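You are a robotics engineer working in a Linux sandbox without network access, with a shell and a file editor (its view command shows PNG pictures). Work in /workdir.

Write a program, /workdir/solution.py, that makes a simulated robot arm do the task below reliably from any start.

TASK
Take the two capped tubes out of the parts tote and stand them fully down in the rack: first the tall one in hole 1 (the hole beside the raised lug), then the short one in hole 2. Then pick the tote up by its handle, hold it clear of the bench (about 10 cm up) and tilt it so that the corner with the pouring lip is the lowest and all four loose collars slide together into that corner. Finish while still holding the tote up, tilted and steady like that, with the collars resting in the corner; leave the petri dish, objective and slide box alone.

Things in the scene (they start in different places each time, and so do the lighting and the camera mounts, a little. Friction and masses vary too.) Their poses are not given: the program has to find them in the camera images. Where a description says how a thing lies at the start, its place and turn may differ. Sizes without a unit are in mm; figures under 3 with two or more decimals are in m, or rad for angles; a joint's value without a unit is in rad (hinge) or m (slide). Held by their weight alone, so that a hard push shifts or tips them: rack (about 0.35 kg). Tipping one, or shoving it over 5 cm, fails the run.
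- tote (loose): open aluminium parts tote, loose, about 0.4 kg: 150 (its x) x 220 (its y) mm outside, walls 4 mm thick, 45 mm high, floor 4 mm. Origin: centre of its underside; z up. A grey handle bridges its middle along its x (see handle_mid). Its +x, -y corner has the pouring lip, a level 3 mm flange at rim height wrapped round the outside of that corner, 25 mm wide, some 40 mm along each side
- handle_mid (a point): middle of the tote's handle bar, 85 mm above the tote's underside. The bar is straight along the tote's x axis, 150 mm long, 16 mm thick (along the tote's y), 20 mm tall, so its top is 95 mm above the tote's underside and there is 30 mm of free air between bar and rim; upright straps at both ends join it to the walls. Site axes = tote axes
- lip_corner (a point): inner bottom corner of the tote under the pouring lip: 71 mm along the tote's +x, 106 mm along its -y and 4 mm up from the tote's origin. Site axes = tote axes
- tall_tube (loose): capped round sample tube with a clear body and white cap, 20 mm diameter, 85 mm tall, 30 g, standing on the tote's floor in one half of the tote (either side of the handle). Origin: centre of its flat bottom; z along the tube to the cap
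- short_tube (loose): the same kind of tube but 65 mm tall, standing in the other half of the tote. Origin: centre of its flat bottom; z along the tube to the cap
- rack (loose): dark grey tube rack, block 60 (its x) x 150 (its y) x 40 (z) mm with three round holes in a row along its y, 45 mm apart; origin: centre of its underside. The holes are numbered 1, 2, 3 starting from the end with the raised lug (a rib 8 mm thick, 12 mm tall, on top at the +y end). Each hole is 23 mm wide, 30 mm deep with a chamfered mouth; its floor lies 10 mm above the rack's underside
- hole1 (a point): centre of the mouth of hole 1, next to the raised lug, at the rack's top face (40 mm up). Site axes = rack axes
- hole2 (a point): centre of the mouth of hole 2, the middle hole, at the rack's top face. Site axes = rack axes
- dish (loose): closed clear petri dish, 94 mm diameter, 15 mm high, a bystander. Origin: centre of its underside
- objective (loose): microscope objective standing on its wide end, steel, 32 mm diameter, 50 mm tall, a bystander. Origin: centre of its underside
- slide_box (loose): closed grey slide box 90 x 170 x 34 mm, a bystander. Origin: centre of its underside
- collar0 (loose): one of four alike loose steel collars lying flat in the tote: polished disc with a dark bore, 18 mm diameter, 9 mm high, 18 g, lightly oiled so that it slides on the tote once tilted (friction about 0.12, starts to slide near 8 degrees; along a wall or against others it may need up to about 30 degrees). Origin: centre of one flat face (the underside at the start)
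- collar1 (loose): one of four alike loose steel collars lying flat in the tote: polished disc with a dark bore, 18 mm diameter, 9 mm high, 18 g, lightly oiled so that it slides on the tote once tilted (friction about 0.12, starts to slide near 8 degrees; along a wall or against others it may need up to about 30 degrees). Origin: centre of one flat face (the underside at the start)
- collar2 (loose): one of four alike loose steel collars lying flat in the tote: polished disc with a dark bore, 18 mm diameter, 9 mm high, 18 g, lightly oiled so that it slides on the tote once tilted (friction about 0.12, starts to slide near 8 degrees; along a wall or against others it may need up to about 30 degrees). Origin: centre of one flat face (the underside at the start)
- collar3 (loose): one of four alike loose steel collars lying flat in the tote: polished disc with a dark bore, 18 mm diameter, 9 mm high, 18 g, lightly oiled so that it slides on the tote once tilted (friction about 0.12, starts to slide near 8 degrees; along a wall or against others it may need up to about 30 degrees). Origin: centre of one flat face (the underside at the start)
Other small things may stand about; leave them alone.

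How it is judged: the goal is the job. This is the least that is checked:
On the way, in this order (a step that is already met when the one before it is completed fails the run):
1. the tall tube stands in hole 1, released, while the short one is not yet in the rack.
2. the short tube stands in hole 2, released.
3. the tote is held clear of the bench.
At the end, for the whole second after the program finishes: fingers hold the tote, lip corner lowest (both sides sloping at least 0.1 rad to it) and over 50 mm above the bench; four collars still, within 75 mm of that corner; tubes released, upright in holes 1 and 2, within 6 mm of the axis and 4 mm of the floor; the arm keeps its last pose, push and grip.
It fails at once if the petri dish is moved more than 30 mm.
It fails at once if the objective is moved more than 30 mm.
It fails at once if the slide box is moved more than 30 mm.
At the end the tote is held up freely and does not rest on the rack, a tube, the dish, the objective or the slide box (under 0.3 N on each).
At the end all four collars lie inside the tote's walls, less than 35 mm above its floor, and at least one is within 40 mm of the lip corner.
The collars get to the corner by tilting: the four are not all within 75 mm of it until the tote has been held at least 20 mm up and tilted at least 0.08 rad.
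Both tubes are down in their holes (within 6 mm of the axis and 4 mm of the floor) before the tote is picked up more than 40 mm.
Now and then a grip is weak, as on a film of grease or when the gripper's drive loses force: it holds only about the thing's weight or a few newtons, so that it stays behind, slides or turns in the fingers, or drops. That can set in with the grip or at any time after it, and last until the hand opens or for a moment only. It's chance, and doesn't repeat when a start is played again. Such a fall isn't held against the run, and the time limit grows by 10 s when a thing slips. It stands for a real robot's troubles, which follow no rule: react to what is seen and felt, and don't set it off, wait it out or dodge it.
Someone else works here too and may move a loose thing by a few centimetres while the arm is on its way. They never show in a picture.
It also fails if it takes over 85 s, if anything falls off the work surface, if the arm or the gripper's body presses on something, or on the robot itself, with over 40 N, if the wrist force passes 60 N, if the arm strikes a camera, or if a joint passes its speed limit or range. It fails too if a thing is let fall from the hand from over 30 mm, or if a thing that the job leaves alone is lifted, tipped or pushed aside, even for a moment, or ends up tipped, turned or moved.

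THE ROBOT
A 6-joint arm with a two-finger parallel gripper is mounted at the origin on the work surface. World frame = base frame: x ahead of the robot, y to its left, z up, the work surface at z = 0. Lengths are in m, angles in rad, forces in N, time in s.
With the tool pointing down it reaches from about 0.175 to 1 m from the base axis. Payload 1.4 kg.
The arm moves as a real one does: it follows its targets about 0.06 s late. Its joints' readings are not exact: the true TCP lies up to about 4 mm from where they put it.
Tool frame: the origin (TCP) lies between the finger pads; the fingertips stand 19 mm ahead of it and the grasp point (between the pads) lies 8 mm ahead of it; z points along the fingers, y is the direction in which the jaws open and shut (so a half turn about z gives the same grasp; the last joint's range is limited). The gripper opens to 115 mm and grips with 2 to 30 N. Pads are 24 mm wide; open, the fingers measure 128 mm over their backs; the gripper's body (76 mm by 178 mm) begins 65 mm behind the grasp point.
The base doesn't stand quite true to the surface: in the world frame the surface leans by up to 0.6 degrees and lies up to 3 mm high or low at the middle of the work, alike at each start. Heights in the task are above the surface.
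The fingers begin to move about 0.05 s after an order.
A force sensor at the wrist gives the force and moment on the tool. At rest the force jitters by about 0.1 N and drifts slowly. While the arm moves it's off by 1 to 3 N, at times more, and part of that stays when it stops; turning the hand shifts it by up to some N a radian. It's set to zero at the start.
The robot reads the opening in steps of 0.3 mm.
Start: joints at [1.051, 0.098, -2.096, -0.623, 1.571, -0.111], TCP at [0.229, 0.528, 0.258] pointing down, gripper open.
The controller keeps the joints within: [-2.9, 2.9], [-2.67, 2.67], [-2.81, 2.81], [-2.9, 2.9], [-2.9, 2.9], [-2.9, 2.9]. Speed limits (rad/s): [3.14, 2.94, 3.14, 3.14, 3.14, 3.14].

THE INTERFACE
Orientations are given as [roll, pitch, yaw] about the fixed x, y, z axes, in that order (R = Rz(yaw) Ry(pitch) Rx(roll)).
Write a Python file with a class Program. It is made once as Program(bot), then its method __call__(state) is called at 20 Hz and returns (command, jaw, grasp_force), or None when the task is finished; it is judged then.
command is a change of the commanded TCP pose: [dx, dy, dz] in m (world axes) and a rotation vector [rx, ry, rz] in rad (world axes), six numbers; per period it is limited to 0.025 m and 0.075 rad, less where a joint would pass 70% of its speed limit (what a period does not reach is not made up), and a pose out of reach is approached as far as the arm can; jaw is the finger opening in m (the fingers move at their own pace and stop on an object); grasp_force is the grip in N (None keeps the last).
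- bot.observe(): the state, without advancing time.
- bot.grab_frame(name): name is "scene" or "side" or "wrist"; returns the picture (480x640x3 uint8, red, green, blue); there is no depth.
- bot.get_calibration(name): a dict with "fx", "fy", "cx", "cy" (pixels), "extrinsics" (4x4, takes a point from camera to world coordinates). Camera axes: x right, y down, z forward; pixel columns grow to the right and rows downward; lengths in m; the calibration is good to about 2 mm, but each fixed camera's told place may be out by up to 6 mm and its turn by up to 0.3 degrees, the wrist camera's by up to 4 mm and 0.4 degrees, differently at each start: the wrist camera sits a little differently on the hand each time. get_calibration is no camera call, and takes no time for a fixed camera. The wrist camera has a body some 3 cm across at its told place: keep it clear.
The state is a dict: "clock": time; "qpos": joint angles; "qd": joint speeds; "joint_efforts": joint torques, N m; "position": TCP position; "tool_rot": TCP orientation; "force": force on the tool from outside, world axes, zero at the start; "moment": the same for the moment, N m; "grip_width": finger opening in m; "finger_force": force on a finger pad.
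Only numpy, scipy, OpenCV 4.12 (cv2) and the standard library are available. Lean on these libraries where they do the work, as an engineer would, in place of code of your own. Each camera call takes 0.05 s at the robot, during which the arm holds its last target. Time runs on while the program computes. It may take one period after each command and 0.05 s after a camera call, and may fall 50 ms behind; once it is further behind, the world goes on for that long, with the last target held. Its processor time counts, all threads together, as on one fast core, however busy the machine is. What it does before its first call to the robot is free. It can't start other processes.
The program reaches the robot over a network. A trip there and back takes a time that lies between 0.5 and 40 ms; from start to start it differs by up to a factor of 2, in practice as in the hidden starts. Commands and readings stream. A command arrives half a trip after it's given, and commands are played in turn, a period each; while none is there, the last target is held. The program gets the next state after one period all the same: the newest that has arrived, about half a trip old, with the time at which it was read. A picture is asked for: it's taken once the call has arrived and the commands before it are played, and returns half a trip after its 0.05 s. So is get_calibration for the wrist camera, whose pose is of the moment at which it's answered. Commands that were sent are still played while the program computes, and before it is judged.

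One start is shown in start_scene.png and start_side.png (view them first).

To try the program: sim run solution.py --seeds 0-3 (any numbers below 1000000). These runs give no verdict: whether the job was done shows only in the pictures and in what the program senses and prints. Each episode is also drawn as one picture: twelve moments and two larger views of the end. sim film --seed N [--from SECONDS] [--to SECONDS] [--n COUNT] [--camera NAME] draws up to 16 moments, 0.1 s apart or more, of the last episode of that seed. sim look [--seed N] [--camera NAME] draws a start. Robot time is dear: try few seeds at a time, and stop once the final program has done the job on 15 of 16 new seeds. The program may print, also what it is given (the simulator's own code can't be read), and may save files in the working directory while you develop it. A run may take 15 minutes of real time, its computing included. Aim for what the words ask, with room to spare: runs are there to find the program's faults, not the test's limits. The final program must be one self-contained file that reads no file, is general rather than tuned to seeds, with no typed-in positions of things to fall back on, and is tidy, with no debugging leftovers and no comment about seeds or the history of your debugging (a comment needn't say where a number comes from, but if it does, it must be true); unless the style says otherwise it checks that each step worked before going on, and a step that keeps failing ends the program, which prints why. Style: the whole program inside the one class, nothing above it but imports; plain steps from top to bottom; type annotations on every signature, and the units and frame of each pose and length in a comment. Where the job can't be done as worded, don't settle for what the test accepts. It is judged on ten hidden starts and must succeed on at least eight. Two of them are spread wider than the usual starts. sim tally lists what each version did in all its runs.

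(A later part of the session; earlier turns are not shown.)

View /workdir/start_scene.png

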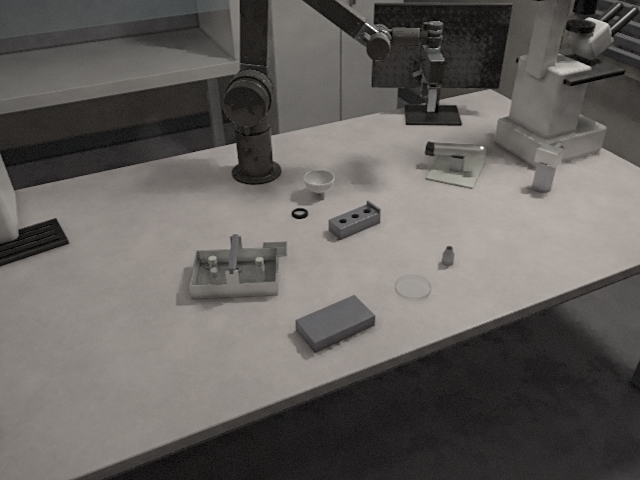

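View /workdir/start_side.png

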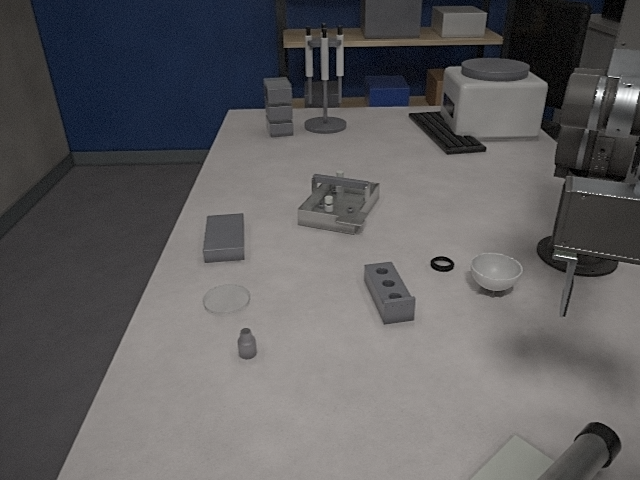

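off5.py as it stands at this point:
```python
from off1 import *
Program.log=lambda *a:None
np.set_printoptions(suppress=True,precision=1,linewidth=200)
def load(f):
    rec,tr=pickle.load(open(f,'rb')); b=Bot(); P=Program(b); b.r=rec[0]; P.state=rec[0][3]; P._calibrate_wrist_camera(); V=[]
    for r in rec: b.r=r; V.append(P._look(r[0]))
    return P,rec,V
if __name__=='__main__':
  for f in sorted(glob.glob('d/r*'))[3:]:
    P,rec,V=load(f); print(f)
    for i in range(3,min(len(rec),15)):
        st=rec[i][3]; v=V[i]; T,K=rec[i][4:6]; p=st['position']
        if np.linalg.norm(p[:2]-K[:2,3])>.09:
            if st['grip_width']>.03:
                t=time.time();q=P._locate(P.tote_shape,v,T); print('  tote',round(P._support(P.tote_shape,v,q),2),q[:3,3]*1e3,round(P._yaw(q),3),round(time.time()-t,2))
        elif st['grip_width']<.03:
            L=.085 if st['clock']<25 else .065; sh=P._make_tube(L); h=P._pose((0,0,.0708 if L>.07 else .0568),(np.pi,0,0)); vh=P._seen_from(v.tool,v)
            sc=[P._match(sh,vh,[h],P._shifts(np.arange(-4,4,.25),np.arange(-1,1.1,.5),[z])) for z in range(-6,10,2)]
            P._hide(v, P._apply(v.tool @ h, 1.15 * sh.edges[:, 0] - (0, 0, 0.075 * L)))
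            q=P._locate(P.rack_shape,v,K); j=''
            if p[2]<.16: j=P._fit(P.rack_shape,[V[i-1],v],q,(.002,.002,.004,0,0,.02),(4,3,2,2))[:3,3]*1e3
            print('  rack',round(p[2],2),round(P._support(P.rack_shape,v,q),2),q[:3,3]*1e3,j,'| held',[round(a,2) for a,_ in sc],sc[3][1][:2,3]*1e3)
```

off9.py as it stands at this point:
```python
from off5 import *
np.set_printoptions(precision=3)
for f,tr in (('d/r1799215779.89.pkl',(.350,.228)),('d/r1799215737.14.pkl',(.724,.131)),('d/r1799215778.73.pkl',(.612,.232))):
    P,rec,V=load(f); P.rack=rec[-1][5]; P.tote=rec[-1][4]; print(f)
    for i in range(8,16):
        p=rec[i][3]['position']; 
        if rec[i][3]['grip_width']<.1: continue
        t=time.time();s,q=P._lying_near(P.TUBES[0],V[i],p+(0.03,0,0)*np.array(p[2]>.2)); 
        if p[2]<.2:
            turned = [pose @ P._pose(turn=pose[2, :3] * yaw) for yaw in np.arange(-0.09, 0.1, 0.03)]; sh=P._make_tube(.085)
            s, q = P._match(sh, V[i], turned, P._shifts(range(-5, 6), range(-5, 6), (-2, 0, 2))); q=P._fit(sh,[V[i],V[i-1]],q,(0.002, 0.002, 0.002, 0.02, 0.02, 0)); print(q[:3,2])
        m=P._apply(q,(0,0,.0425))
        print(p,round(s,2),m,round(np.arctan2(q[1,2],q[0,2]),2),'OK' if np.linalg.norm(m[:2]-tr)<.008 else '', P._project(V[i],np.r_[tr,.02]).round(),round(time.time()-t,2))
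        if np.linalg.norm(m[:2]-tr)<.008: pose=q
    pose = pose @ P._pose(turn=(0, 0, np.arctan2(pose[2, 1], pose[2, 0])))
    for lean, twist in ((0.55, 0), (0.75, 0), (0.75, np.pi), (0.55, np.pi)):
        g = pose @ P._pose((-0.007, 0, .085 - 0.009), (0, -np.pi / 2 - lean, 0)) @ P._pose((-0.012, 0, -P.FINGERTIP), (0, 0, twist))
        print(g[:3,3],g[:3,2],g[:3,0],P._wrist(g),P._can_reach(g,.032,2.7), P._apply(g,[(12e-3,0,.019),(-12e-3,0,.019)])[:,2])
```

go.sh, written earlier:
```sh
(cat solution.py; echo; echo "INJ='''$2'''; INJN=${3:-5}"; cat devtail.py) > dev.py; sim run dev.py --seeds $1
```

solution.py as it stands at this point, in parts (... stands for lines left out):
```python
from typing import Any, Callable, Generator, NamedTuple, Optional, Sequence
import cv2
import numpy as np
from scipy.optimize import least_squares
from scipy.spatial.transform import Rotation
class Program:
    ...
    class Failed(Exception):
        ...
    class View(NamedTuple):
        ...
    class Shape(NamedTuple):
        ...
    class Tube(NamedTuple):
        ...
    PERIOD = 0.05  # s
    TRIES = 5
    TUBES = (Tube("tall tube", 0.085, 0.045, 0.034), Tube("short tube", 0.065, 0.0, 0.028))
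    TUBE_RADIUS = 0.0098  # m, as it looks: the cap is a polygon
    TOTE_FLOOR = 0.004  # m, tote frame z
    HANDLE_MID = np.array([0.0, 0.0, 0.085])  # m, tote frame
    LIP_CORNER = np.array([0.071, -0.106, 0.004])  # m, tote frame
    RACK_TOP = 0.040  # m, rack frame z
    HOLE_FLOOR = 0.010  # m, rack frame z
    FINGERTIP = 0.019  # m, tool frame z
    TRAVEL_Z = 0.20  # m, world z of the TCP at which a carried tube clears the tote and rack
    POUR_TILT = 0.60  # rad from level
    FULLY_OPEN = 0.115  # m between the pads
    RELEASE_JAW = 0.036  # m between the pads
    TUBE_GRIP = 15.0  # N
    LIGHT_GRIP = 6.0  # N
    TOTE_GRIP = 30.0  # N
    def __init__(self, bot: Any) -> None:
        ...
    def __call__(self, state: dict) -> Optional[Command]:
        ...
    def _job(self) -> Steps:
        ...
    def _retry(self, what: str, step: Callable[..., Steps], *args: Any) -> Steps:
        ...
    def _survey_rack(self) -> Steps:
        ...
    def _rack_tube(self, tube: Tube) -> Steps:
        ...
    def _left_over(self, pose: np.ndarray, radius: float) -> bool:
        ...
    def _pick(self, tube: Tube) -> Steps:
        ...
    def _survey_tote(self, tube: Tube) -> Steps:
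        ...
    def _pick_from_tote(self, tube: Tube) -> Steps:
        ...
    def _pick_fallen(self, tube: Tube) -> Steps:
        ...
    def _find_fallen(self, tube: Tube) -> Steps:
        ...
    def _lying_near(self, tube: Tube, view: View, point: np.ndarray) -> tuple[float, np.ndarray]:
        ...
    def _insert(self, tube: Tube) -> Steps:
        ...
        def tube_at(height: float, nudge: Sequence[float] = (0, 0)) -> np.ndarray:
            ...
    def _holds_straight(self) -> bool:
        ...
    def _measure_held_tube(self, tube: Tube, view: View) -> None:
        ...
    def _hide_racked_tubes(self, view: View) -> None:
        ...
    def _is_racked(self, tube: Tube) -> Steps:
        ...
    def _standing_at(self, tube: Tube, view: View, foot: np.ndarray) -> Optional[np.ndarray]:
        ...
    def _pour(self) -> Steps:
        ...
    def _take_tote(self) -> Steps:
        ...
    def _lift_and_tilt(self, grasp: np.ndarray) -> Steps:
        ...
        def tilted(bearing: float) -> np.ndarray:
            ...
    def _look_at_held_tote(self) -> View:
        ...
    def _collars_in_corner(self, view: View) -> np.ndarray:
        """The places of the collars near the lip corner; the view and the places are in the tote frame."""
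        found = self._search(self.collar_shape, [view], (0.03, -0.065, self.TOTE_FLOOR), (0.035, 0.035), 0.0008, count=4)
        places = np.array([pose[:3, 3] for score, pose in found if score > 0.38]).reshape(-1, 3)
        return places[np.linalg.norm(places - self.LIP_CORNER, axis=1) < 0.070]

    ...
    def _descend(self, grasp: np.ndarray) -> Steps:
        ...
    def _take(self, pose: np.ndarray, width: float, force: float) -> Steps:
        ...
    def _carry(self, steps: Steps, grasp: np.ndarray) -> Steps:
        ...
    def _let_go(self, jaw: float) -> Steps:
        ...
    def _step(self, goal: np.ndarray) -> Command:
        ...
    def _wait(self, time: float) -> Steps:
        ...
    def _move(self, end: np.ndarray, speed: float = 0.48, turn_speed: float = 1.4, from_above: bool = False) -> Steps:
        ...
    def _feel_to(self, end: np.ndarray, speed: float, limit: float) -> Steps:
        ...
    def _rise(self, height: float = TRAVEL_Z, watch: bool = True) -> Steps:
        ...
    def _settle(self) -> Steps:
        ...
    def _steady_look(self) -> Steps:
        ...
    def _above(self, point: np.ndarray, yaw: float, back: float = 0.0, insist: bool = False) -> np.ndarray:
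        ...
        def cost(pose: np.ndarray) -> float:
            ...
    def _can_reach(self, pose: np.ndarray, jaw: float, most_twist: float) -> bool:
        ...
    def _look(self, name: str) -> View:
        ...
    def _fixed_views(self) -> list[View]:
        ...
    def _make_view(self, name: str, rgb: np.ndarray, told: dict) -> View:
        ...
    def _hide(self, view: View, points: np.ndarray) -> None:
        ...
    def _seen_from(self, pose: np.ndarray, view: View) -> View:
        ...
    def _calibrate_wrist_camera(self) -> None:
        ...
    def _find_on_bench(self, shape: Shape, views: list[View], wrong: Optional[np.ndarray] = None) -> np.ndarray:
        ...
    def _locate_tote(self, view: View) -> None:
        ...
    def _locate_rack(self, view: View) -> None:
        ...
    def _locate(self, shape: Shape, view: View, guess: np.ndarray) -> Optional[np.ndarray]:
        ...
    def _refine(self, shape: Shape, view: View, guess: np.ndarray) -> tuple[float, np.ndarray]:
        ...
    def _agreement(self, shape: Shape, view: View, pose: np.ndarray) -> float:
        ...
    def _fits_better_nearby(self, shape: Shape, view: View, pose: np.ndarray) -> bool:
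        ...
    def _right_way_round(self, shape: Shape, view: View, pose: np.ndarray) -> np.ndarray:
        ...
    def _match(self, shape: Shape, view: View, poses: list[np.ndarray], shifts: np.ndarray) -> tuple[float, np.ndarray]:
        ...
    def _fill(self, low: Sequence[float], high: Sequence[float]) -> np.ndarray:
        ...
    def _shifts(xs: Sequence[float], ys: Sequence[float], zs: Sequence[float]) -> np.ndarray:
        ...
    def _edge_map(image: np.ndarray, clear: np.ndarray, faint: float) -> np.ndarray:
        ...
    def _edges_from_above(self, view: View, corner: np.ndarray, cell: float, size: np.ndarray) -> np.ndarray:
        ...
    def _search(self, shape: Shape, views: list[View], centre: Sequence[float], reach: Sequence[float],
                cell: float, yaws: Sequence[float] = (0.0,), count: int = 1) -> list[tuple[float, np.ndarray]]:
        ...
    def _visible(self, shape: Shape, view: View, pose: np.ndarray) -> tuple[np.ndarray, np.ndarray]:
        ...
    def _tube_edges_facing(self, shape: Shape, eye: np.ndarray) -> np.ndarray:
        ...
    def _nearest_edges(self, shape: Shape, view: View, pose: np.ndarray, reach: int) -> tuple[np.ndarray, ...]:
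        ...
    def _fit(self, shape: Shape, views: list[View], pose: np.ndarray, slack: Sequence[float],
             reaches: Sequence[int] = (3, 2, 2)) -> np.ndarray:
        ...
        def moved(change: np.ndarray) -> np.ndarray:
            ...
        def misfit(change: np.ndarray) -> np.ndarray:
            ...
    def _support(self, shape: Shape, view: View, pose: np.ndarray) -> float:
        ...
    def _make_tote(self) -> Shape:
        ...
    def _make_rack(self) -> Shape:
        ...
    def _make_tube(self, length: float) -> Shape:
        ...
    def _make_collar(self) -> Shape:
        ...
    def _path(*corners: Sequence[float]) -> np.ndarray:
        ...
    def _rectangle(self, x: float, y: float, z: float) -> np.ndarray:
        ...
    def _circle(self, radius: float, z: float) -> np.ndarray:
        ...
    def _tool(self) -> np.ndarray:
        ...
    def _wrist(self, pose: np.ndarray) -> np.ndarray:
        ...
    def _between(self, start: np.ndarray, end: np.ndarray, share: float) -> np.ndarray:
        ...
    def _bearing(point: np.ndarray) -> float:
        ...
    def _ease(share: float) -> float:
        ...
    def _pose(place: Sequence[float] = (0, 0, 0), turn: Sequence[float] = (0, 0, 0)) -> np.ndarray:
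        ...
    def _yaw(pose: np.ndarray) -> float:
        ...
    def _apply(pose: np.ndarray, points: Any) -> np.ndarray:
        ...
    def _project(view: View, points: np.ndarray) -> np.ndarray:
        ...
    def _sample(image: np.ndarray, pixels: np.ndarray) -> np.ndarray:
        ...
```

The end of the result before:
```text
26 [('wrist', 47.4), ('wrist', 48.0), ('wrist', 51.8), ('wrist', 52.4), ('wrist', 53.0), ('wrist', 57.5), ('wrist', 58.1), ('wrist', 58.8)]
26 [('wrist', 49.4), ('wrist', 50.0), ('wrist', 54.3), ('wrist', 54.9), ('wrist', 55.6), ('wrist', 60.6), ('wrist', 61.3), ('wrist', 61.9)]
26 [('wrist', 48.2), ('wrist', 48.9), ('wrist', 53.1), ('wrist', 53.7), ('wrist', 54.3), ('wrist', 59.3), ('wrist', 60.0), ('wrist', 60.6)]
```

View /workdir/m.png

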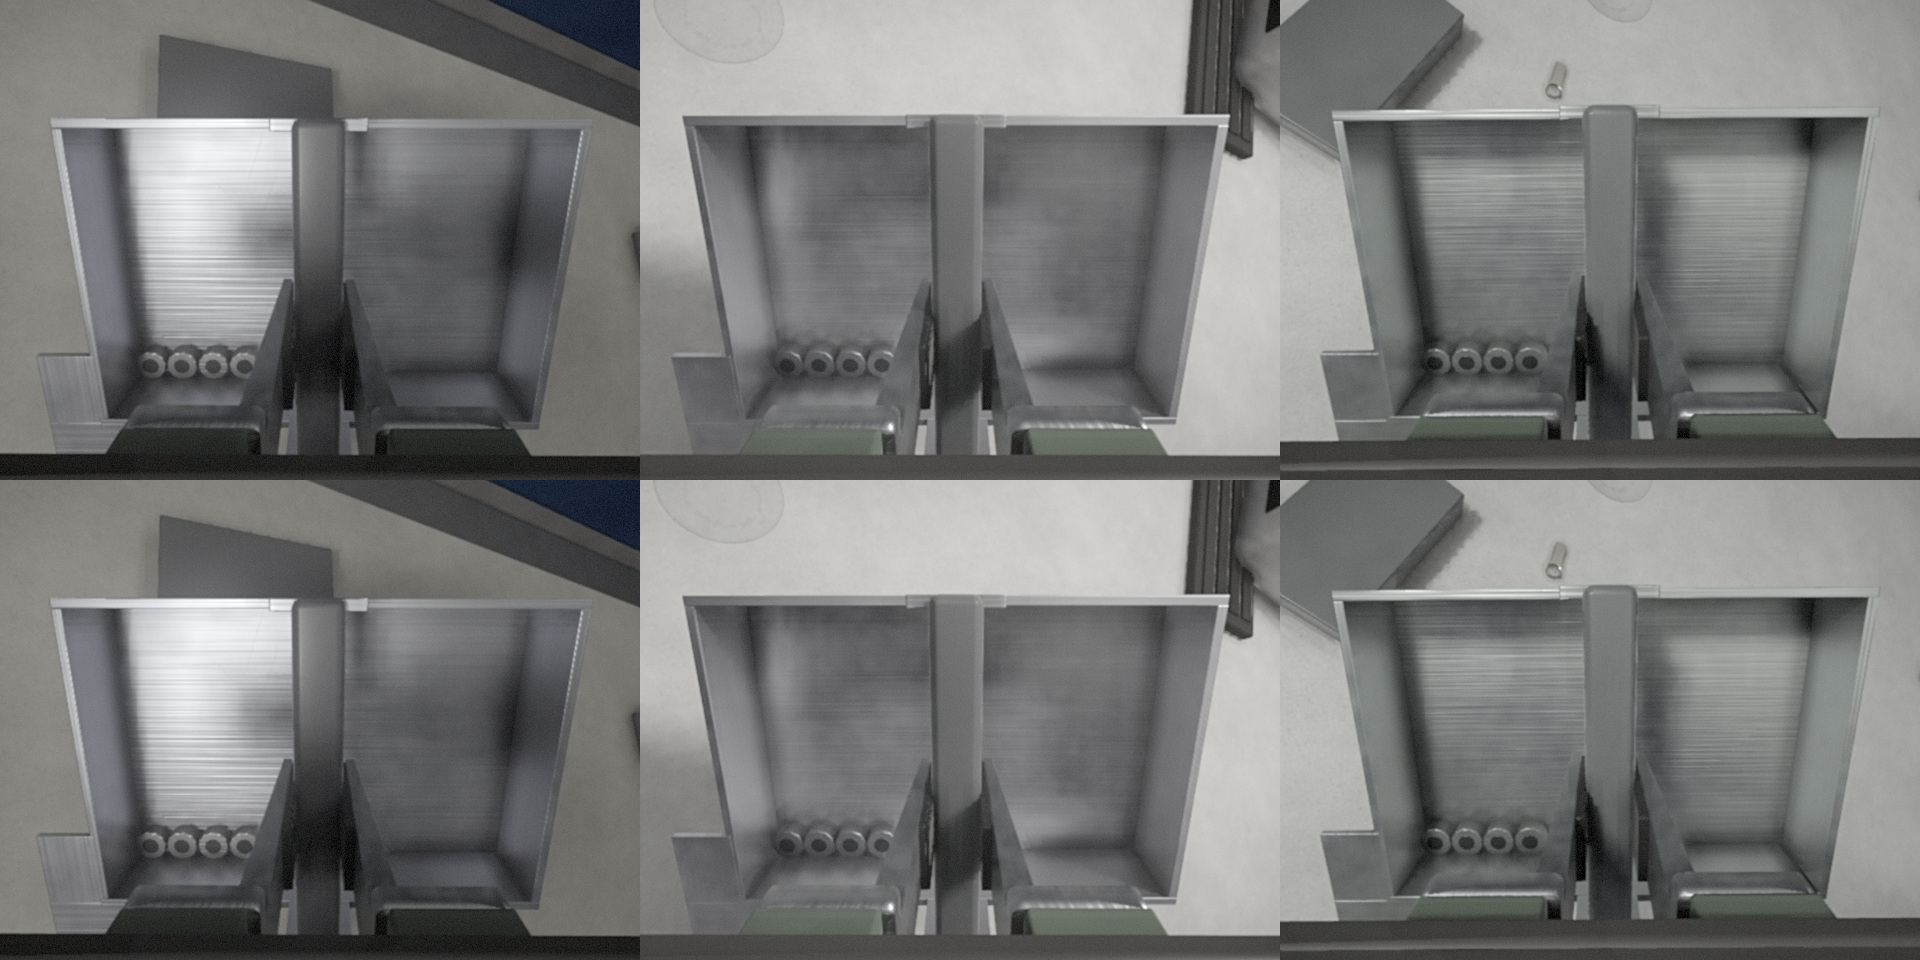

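```bash
cd /workdir && cat > off9.py <<'E'
from off5 import *
fs=sorted(glob.glob('d/r*'))[-8:]
for f in fs:
    P,rec,V=load(f); print(f)
    # first held view = first with grip<0.02 & late
    idx=[i for i in range(len(rec)) if rec[i][0]=='wrist' and rec[i][3]['finger_force']>22]
    T=rec[idx[0]][4]
    prev=V[idx[0]-1]
    g=P._pose((0,0,0.082),(0,0,0))
    for i in idx:
        v=V[i]; Rr=np.linalg.inv(V[idx[0]].tool)@T; flip=Rr[0,0]<0
        P.held=np.linalg.inv(P._pose((0,0,.082),(0,0,np.pi*flip))@P._pose(turn=(np.pi,0,0)))
        P.bot.r=rec[i]
        w=P._look_at_held_tote(); out=[]
        for vv in (w,w._replace(clear=np.ones_like(w.clear))):
            fd=P._search(P.collar_shape,[vv],(0.03,-0.065,P.TOTE_FLOOR),(.035,.035),.0008,count=6)
            out.append(' '.join('%.2f@%d'%(s,1e3*np.linalg.norm(p[:3,3]-P.LIP_CORNER)) for s,p in fd))
        print('  ',i,flip,' | '.join(out))
E
python3 off9.py
```

```text
d/r1799216158.79.pkl
   16 False 0.27@26 0.26@21 0.22@38 0.21@65 0.19@10 0.17@53 | 0.27@26 0.26@21 0.22@38 0.21@65 0.19@10 0.17@53
   17 False 0.69@28 0.62@45 0.55@28 0.52@12 0.36@76 0.22@55 | 0.69@28 0.62@45 0.55@28 0.52@12 0.36@76 0.22@55
   18 False 0.68@28 0.61@45 0.56@28 0.52@12 0.37@76 0.23@56 | 0.68@28 0.61@45 0.56@28 0.52@12 0.37@76 0.23@56
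d/r1799216162.34.pkl
   16 True 0.21@53 0.20@74 0.20@26 0.19@11 0.14@30 0.13@39 | 0.27@63 0.21@53 0.20@74 0.20@26 0.19@11 0.15@92
   17 True 0.66@46 0.58@29 0.52@13 0.48@43 0.25@63 0.20@76 | 0.66@46 0.60@64 0.58@29 0.52@13 0.48@43 0.20@76
   18 True 0.65@46 0.56@29 0.53@13 0.47@43 0.25@63 0.22@76 | 0.65@46 0.60@64 0.56@29 0.53@13 0.47@43 0.22@76
d/r1799216171.03.pkl
   20 False 0.29@20 0.26@58 0.24@37 0.23@78 0.22@31 0.20@50 | 0.29@20 0.26@58 0.24@37 0.23@78 0.22@31 0.20@50
   21 False 0.71@63 0.67@45 0.66@16 0.66@27 0.23@59 0.19@54 | 0.71@63 0.67@45 0.66@16 0.66@27 0.23@59 0.19@54
   22 False 0.70@63 0.67@16 0.67@45 0.65@27 0.22@58 0.20@35 | 0.70@63 0.67@16 0.67@45 0.65@27 0.22@58 0.20@35
d/r1799216176.45.pkl
   16 True 0.30@53 0.29@52 0.25@71 0.24@32 0.19@52 0.18@68 | 0.33@61 0.30@53 0.29@52 0.25@71 0.24@32 0.19@52
   17 True 0.76@29 0.70@46 0.61@13 0.26@41 0.26@56 0.20@72 | 0.77@46 0.76@29 0.61@13 0.60@64 0.26@41 0.26@56
   18 True 0.76@29 0.70@46 0.59@13 0.26@40 0.25@56 0.21@72 | 0.77@46 0.76@29 0.60@64 0.59@13 0.26@40 0.25@56
   19 True 0.76@29 0.70@46 0.56@13 0.26@41 0.26@56 0.20@72 | 0.77@46 0.76@29 0.59@64 0.56@13 0.26@41 0.26@56
   20 True 0.77@29 0.71@46 0.61@13 0.26@40 0.26@56 0.21@72 | 0.77@46 0.77@29 0.61@13 0.60@64 0.26@40 0.26@56
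   21 True 0.76@29 0.71@46 0.59@13 0.26@41 0.25@56 0.21@72 | 0.77@46 0.76@29 0.60@64 0.59@13 0.26@41 0.25@56
   22 True 0.76@29 0.70@46 0.59@13 0.26@41 0.26@56 0.20@72 | 0.77@46 0.76@29 0.62@64 0.59@13 0.26@41 0.26@56
   23 True 0.77@29 0.70@46 0.58@13 0.26@41 0.26@56 0.21@72 | 0.77@46 0.77@29 0.60@64 0.58@13 0.26@41 0.26@56
   24 True 0.76@29 0.71@46 0.57@13 0.26@56 0.26@41 0.21@72 | 0.78@46 0.76@29 0.59@64 0.57@13 0.26@56 0.26@41
   25 True 0.76@29 0.70@46 0.60@13 0.26@40 0.25@56 0.20@72 | 0.77@46 0.76@29 0.60@64 0.60@13 0.26@40 0.25@56
d/r1799216210.96.pkl
   16 False 0.19@24 0.18@8 0.16@73 0.14@58 0.14@37 0.12@84 | 0.19@24 0.18@8 0.16@73 0.14@58 0.14@37 0.12@84
   17 False 0.61@45 0.61@28 0.58@28 0.53@11 0.18@54 0.18@63 | 0.61@45 0.61@28 0.58@28 0.53@11 0.18@54 0.18@63
   18 False 0.62@28 0.61@45 0.58@28 0.52@11 0.20@47 0.18@64 | 0.62@28 0.61@45 0.58@28 0.52@11 0.20@47 0.18@64
d/r1799216211.61.pkl
   16 True 0.21@13 0.16@54 0.16@32 0.15@77 0.14@36 0.13@47 | 0.27@59 0.21@13 0.20@76 0.16@54 0.16@32 0.15@77
   17 True 0.57@29 0.56@46 0.47@13 0.24@45 0.18@63 0.16@51 | 0.63@46 0.57@29 0.53@63 0.47@13 0.24@45 0.17@76
   18 True 0.56@29 0.56@46 0.45@12 0.23@44 0.18@63 0.17@62 | 0.63@46 0.56@29 0.53@63 0.45@12 0.23@44 0.17@75
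   19 True 0.56@46 0.55@28 0.46@13 0.23@45 0.18@63 0.17@48 | 0.64@46 0.55@28 0.54@63 0.46@13 0.23@45 0.18@76
   20 True 0.59@29 0.54@46 0.44@13 0.26@45 0.18@63 0.16@52 | 0.62@46 0.59@29 0.54@63 0.44@13 0.26@45 0.17@76
   21 True 0.58@29 0.55@46 0.45@12 0.23@45 0.19@63 0.18@48 | 0.62@46 0.58@29 0.52@63 0.45@12 0.23@45 0.18@48
   22 True 0.57@28 0.55@46 0.45@13 0.26@44 0.19@62 0.18@63 | 0.63@46 0.57@28 0.53@63 0.45@13 0.26@44 0.19@76
   23 True 0.59@28 0.57@45 0.43@12 0.23@45 0.18@63 0.17@48 | 0.64@45 0.59@28 0.53@63 0.43@12 0.23@45 0.20@75
   24 True 0.59@29 0.56@46 0.44@13 0.25@45 0.19@63 0.17@68 | 0.63@46 0.59@29 0.52@63 0.44@13 0.25@45 0.17@68
   25 True 0.56@28 0.55@46 0.45@12 0.26@45 0.19@63 0.16@62 | 0.63@46 0.56@28 0.54@63 0.45@12 0.26@45 0.18@75
d/r1799216215.56.pkl
   16 True 0.38@25 0.31@31 0.30@12 0.24@71 0.23@55 0.22@79 | 0.38@25 0.31@31 0.30@12 0.24@71 0.23@55 0.22@79
   17 True 0.70@45 0.70@28 0.45@13 0.26@41 0.26@62 0.20@75 | 0.70@45 0.70@28 0.56@63 0.45@13 0.26@41 0.20@75
   18 True 0.71@45 0.70@28 0.47@13 0.26@62 0.25@40 0.20@75 | 0.71@45 0.70@28 0.53@63 0.47@13 0.25@40 0.20@75
   19 True 0.70@45 0.69@28 0.48@13 0.25@62 0.24@38 0.20@77 | 0.70@45 0.69@28 0.55@63 0.48@13 0.24@38 0.20@77
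   20 True 0.70@45 0.70@28 0.47@13 0.27@40 0.26@62 0.21@75 | 0.70@45 0.70@28 0.55@63 0.47@13 0.27@40 0.21@75
   21 True 0.71@45 0.69@28 0.47@13 0.27@62 0.25@40 0.21@77 | 0.71@45 0.69@28 0.56@63 0.47@13 0.25@40 0.21@77
   22 True 0.69@45 0.69@28 0.47@13 0.26@62 0.24@41 0.21@75 | 0.69@45 0.69@28 0.54@63 0.47@13 0.24@41 0.21@75
   23 True 0.71@28 0.71@45 0.45@13 0.27@39 0.25@62 0.21@75 | 0.71@28 0.71@45 0.57@63 0.45@13 0.27@39 0.21@75
   24 True 0.71@45 0.70@28 0.46@13 0.26@62 0.23@42 0.20@77 | 0.71@45 0.70@28 0.54@63 0.46@13 0.23@42 0.20@77
   25 True 0.72@45 0.70@28 0.45@13 0.26@62 0.25@40 0.21@75 | 0.72@45 0.70@28 0.54@63 0.45@13 0.25@40 0.21@75
d/r1799216216.87.pkl
   16 False 0.22@11 0.18@56 0.16@78 0.14@30 0.14@55 0.13@64 | 0.22@11 0.18@56 0.16@78 0.14@30 0.14@55 0.13@64
   17 False 0.74@64 0.68@46 0.66@28 0.53@11 0.24@38 0.16@59 | 0.74@64 0.68@46 0.66@28 0.53@11 0.24@38 0.16@59
   18 False 0.72@64 0.67@45 0.63@28 0.53@12 0.24@38 0.18@67 | 0.72@64 0.67@45 0.63@28 0.53@12 0.24@38 0.18@67
```

```bash
cd /workdir && python3 - <<'E'
s=open('solution.py').read()
old=s[s.index("        found = self._search(self.collar_shape"):s.index("        places = np.array([pose[:3, 3] for score, pose in found if score > 0.38])")]
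new='''        view = view._replace(clear=np.ones_like(view.clear))  # the last of a row may lie partly behind a finger
        centre = (0.03, -0.065, self.TOTE_FLOOR)
        found = self._search(self.collar_shape, [view], centre, (0.035, 0.035), 0.0008, count=4)
'''
s=s.replace(old,new)
open('solution.py','w').write(s)
E
awk 'length>120{print FILENAME": "FNR": "length}' solution.py; grep -n -i "seed\|debug\|log(" solution.py
sh go.sh 2 "st['position'][1]>0.06 and s.goal[2,3]>0.19" 5 84 2>&1 | cut -c1-300 | tail -30
```

```text
595:        image = cv2.transform(np.log(rgb.astype(np.float32) + 15), mix)
seed 2: ran (85.37 s, 4.67 s of it while the program computed)
  peaks (forces smoothed over 0.04 s; joint_speed as a share of its limit): {'wrist_N': 8.28, 'joint_speed': 0.6}; upsets: ['rack was moved 19 mm at 15.3 s']
  printed:
    INJECT 15.2583 [0.573 0.067 0.202]
    15.7 s, racking the tall tube: it slipped out of the fingers
    26.7 s, racking the tall tube: the grip has gone weak
    56.5 s, racking the short tube: the grip has gone weak
    /workdir/d/r1799216356.39.pkl R0.70 T0.34 T0.61 T0.62 T0.65 S[-0.2  0.9] S- R0.22 R0.76 touch@2.6(v0.015) touch@3.0(v0.015) touch@2.0(v0.012) S[1.9 1.7] S[-0.6 -0.2] T0.59 T0.61 T0.60 S[-0.8 -0.7] R0.66 R0.73 touch@2.8(v0.012) S[ 0.6 -0.2] T0.63
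    /workdir/d/r1799216356.39.pkl R0.70 T0.34 T0.61 T0.62 T0.65 S[-0.2  0.9] S- R0.22 R0.76 touch@2.6(v0.015) touch@3.0(v0.015) touch@2.0(v0.012) S[1.9 1.7] S[-0.6 -0.2] T0.59 T0.61 T0.60 S[-0.8 -0.7] R0.66 R0.73 touch@2.8(v0.012) S[ 0.6 -0.2] T0.63
seed 2 drawn, picture: /workdir/pics/film_55_2.png
1 run
```

View /workdir/pics/film_55_2.png

```bash
cd /workdir && cat tr.py; python3 tr.py d/r1799216356.39.pkl 22 30 4; python3 tr.py d/r1799216356.39.pkl 53 60 4; python3 -c "
import pickle
rec,tr=pickle.load(open('d/r1799216356.39.pkl','rb')); print([(r[0][0],round(r[3]['clock'],1)) for r in rec])"
```

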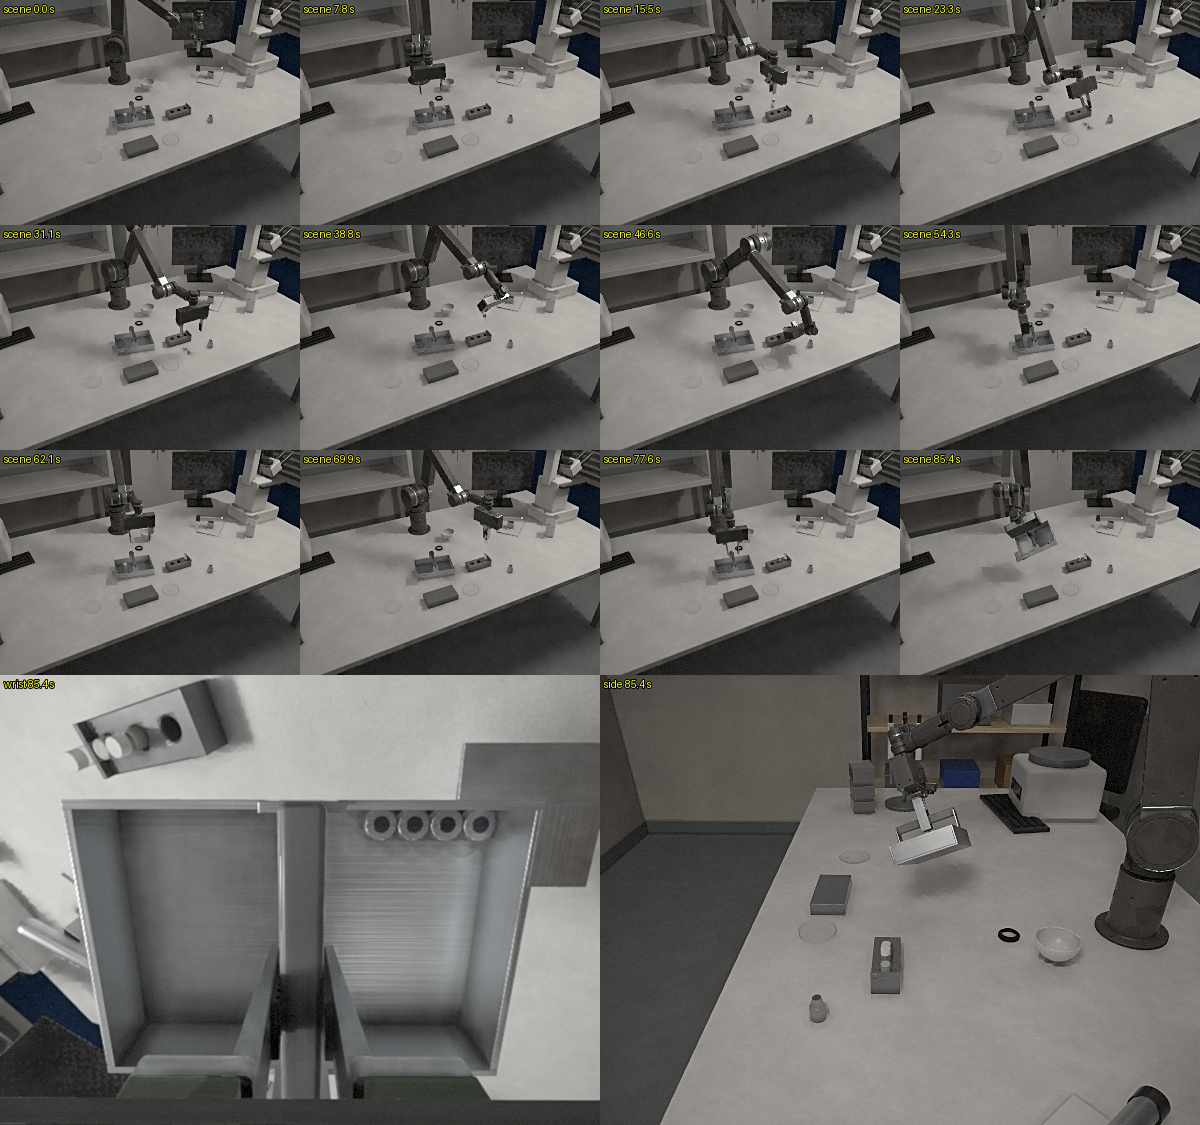

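```text
import pickle,glob,sys,numpy as np
f=sys.argv[1] if sys.argv[1]!='-' else sorted(glob.glob('d/r*'))[-1]
rec,tr=pickle.load(open(f,'rb'));np.set_printoptions(suppress=True,precision=1,linewidth=200)
for st,g,j in tr[::int(sys.argv[4]) if len(sys.argv)>4 else 1]:
    if float(sys.argv[2])<=st['clock']<=float(sys.argv[3]): print(f"{st['clock']:.2f}",g[:3,3]*1000,(st['position']-g[:3,3])*1000,st['force'],(st['moment']*100),round(st['grip_width']*1000,1),round(st['finger_force'],1))
22.12 [729.2 168.8 163.8] [ 3.5  1.1 -1.2] [-0.2 -0.2  0. ] [-1.1 -1.1 -1.2] 113.8 0.0
22.32 [718.4 166.9 177.9] [10.1  2.7 -7.6] [ 0.4 -0.3  0.4] [-1.4  1.7 -0.9] 86.1 0.0
22.52 [706.6 164.8 193.4] [ 7.5  2.4 -6.9] [-0.1 -0.   0.2] [-3.6 13.9  0.3] 54.5 0.0
22.73 [701.5 163.9 200. ] [ 0.9  1.3 -1.5] [-0.8 -0.2  0.1] [-5.6 24.6  0.9] 33.0 0.0
22.93 [701.5 163.9 186.6] [-0.4  0.9 14.5] [-0.3 -0.3  0.3] [-5.7 22.7 -0.3] 31.9 0.0
23.12 [701.5 163.9 152.2] [ 1.6  1.  28.3] [-0.4 -0.5  1. ] [-5.7 21.5 -0.3] 31.9 0.0
23.32 [701.5 163.9 111.2] [ 0.1  0.7 26.7] [-0.2 -0.   0.1] [-5.1 23.4 -0.6] 31.9 0.0
23.52 [701.5 163.9  80.9] [-0.4  0.5 15.7] [-0.6  0.1  0. ] [-7.  23.8 -0.6] 31.9 0.0
23.73 [701.5 163.9  73.1] [-0.7  0.5 -0.8] [-0.2 -0.3 -0.3] [-6.4 24.4 -0.2] 31.9 0.0
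23.93 [701.5 163.9  70.3] [0.4 0.7 3.1] [-0.4 -0.4  0.2] [-5.9 23.   0.2] 31.9 0.0
24.12 [701.5 163.9  68.3] [1.1 0.7 4.2] [ 0.1 -0.1  0.3] [-5.6 22.3 -0.5] 31.9 0.0
24.32 [701.5 163.9  58.6] [0.8 0.7 9. ] [-0.2 -0.2  0.7] [-6.1 21.9 -0.8] 31.9 0.0
24.52 [701.5 163.9  48.9] [0.3 0.6 6.5] [-0.3 -0.7  0.1] [-5.9 23.8 -0.5] 31.9 0.0
24.73 [701.5 163.9  39.1] [0.3 0.6 6.7] [-0.3 -0.5 -0.2] [-5.4 23.2 -0.8] 31.9 0.0
24.93 [701.5 163.9  32.8] [0.4 0.7 3.7] [-0.2  0.1 -0.1] [-5.5 22.8 -1.2] 31.9 0.0
25.12 [701.5 163.9  29.8] [0.2 0.6 2.3] [-0.2 -0.1  0. ] [-5.5 23.  -0.3] 31.9 0.0
25.32 [701.5 163.9  28.3] [0.6 0.7 2. ] [-0.4 -0.3 -0.2] [-5.9 21.6 -0.5] 31.9 0.0
25.52 [701.5 163.9  28.3] [0.3 0.7 0.6] [-0.3 -0.2  0.2] [-5.  22.8 -1.3] 31.9 0.0
25.73 [701.5 163.9  28.3] [0.4 0.7 0.6] [-0.4 -0.2  0.1] [-4.5 22.1  0.8] 19.4 15.0
25.93 [701.5 163.9  31.5] [ 0.4  0.7 -2.5] [-0.3 -0.3 -0.3] [-6.1 25.5 -0. ] 19.8 1.5
26.12 [701.5 163.9  31.5] [0.9 0.7 2.1] [-0.3 -0.4  0.2] [-4.7 21.5 -0.9] 19.8 0.8
26.32 [701.5 163.9  28.3] [0.8 0.7 4.9] [-0.3 -0.3  0.6] [-4.2 18.5 -0.6] 19.8 0.8
26.52 [701.5 163.9  28.3] [-0.2  0.5 -0.2] [-0.2 -0.4 -0.2] [-6.3 24.4 -0.1] 26.4 0.0
26.73 [701.5 163.9  31.5] [-0.   0.6 -3.3] [-0.5 -0.5  0. ] [-5.3 22.8 -1.3] 44.4 0.0
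26.93 [701.5 163.9  55.5] [  0.1   0.6 -19.9] [-0.9 -0.2 -1.1] [-5.4 24.8 -0.5] 45.1 0.0
27.12 [701.5 163.9  96.7] [  0.2   0.6 -27.9] [-0.2  0.3 -0.9] [-5.9 23.5  0.6] 45.1 0.0
27.32 [701.5 163.9 142.9] [  0.4   0.7 -28.1] [-0.1  0.1 -0.3] [-5.5 23.6 -0.4] 45.1 0.0
27.52 [701.5 163.9 180.7] [  0.7   0.7 -19.3] [-0.3 -0.3  0.1] [-6.3 22.5  0. ] 45.1 0.0
27.73 [701.5 163.9 199.2] [ 0.6  0.7 -4.5] [-0.1  0.1  0.7] [-5.  21.5 -0.9] 45.1 0.0
27.93 [699.  163.9 205.9] [ 2.7  0.6 -3.6] [-0.3 -0.1  0.2] [-5.3 20.1 -1.7] 46.2 0.0
28.12 [689.4 163.9 228.2] [  4.9  -0.9 -24.4] [-0.6 -0.5 -0.7] [-6.  19.7 -0.1] 73.9 0.0
28.32 [678.2 163.9 254.4] [  6.4  -0.8 -19. ] [-0.6 -1.1  0.9] [-3.4  9.8 -0.4] 105.5 0.0
28.52 [671.8 163.9 269.3] [ 4.4 -0.4 -5.4] [0.2 0.1 0.3] [-1.7  2.7 -0.5] 114.9 0.0
28.73 [671.5 163.9 270. ] [ 2.1 -0.2  2.5] [ 0.2 -0.3  0.3] [-0.8 -0.4  0.1] 114.9 0.0
29.48 [677.6 164.7 258.4] [-6.2 -0.1 10.3] [-0.3 -0.4  0.5] [-1.3  1.5  0.5] 114.9 0.0
29.68 [693.4 166.6 228.5] [-10.9  -0.4  23.1] [-0.8  0.   0.7] [-1.8  0.6 -0.2] 114.9 0.0
29.88 [712.2 168.8 192.9] [-12.5  -0.1  22.1] [-0.7 -0.8 -0.3] [-1.5  0.  -0.3] 114.9 0.0
53.17 [ 522.  -147.1  131. ] [0.5 0.5 2. ] [-0.6  0.1  0.1] [-2.4 -0.1  0.2] 45.1 0.0
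53.38 [ 521.6 -147.3  127.8] [1.  0.7 3.6] [-0.5  0.   0.2] [-1.7  0.4  0.3] 45.1 0.0
53.58 [ 521.5 -147.3  122.3] [0.2 1.1 5.2] [-0.6  0.3 -0.2] [-2.9 -0.3 -0.2] 45.1 0.0
53.77 [ 521.5 -147.3  112.5] [0.7 0.8 7.8] [ 0.1  0.7 -0.3] [-2.5  0.4 -0.6] 45.1 0.0
53.98 [ 521.5 -147.3  102.7] [0.2 1.1 6.4] [-0.7 -0.1  0.1] [-2.3  0.1 -0.5] 45.1 0.0
54.17 [ 521.5 -147.3   92.8] [0.5 0.8 7.1] [-0.6  0.3  0. ] [-2.4 -0.  -0.4] 45.1 0.0
54.38 [ 521.5 -147.3   83. ] [0.4 0.7 7.1] [-0.4  0.  -0. ] [-1.6  0.3 -0.1] 45.1 0.0
54.58 [ 521.5 -147.3   73.2] [0.4 0.7 7.1] [-0.5 -0.  -0.1] [-3.  -0.3  0. ] 45.1 0.0
54.77 [ 521.5 -147.3   66.9] [0.1 0.8 3.3] [-0.7  0.2 -0.2] [-2.3  0.1 -0.6] 45.1 0.0
54.98 [ 521.5 -147.3   64.2] [-0.2  0.9  1.9] [-0.6  0.1  0.1] [-2.2 -0.  -0.7] 45.1 0.0
55.17 [ 521.5 -147.3   62.2] [0.5 0.6 2.4] [-0.6  0.   0.1] [-2.5  0.1  0.3] 45.1 0.0
55.38 [ 521.5 -147.3   62.2] [0.2 0.7 0.4] [-0.5  0.2  0.2] [-2.1  0.4  0. ] 45.1 0.0
55.58 [ 521.5 -147.3   62.2] [0.2 0.7 0.4] [-0.5  0.2  0.2] [-2.5 -0.1 -0.1] 31.6 0.0
55.77 [ 521.5 -147.3   62.2] [0.2 0.7 0.5] [-0.5  0.4  0.3] [-1.4  2.3  0.4] 19.4 15.0
55.98 [ 521.5 -147.3   63.1] [0.5 0.6 0.5] [-0.8  0.2 -0.3] [-2.5 -0.7  0.2] 19.8 4.1
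56.17 [ 521.5 -147.3   62.2] [0.6 0.5 2.1] [-0.6  0.2 -0.4] [-2.6 -0.7 -0.4] 19.8 4.1
56.38 [ 521.5 -147.3   62.2] [0.5 0.5 1.6] [-0.5  0.2 -0.2] [-2.1  1.  -0.6] 26.4 0.0
56.58 [ 521.5 -147.3   65.6] [ 0.5  0.6 -2.1] [-0.6  0.3 -0. ] [-2.7  0.   0.1] 44.4 0.0
56.77 [ 521.5 -147.3   90.6] [ -0.5   1.  -21. ] [-0.6 -0.4 -0.9] [-2.3  1.   0.3] 45.1 0.0
56.98 [ 521.5 -147.3  131.1] [ -0.4   1.  -27.9] [-0.3 -0.1 -0.2] [-2.9  0.1  0.1] 45.1 0.0
57.17 [ 521.5 -147.3  171.6] [ -0.1   0.8 -24.3] [-0.4 -0.6 -0.5] [-3.4 -0.3  0.6] 45.1 0.0
57.38 [ 521.5 -147.3  196.6] [  0.6   0.5 -10.7] [ 0.  -0.2  0.5] [-2.4  0.3 -0.1] 45.1 0.0
57.58 [ 521.1 -147.2  199.9] [1.5 0.3 3.4] [-0.4  0.2  0.6] [-3.2 -0.4 -0.3] 45.1 0.0
57.77 [ 517.7 -146.5  199.5] [3.  0.1 0.7] [-0.6  0.1  0.3] [-3.4 -0.8 -0.7] 65.9 0.0
57.98 [ 511.2 -145.2  198.7] [ 4.4 -0.1 -0.9] [-1.1 -0.  -0.1] [-2.5 -0.5 -1.1] 97.9 0.0
58.17 [ 502.3 -143.3  197.7] [ 5.9 -0.4 -0.5] [-0.4 -0.3 -0.8] [-1.6 -0.5 -0.7] 114.5 0.0
58.38 [ 492.1 -141.2  196.4] [ 6.6 -0.6 -0.4] [-0.4 -0.1  0. ] [-2.  -1.2 -1.2] 114.9 0.0
58.58 [ 481.6 -139.   195.2] [ 6.6 -0.6 -0.4] [ 0.2  0.  -0.3] [-1.6 -0.9 -0.5] 114.9 0.0
58.77 [ 472. -137.  194.] [ 5.9 -0.4 -0.4] [-1.2  0.4  0.1] [-3.4 -0.5 -1.4] 114.9 0.0
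58.98 [ 464.2 -135.4  193.1] [ 4.5 -0.1 -0.5] [-0.3  0.4 -0.6] [-1.4 -0.  -0.1] 114.9 0.0
59.17 [ 459.2 -134.3  192.5] [ 2.6  0.3 -0.6] [-0.7  0.1 -0.2] [-2.2 -0.   0.2] 114.9 0.0
59.38 [ 457.5 -134.   192.2] [ 0.4  0.8 -0.9] [-0.5 -0.4 -0. ] [-2.   0.3 -0.1] 114.9 0.0
59.58 [ 457.6 -133.4  192.2] [-0.2  0.2 -0.2] [-0.1 -0.2  0. ] [-1.  -0.7 -0. ] 114.9 0.0
59.96 [ 460.4 -120.6  192.3] [ -2.1 -10.3   0.6] [-0.3 -0.5 -0.1] [-4.8  0.2 -0.6] 114.9 0.0
[('w', 0.1), ('s', 0.2), ('s', 0.3), ('w', 4.2), ('w', 6.1), ('w', 7.6), ('w', 8.7), ('w', 11.2), ('w', 16.8), ('w', 19.3), ('w', 22.0), ('w', 28.9), ('w', 31.4), ('w', 37.7), ('w', 50.1), ('w', 53.0), ('w', 59.7), ('w', 60.8), ('w', 61.9), ('w', 64.3), ('w', 69.9), ('w', 71.3), ('w', 75.7), ('w', 78.0), ('w', 81.9)]
```

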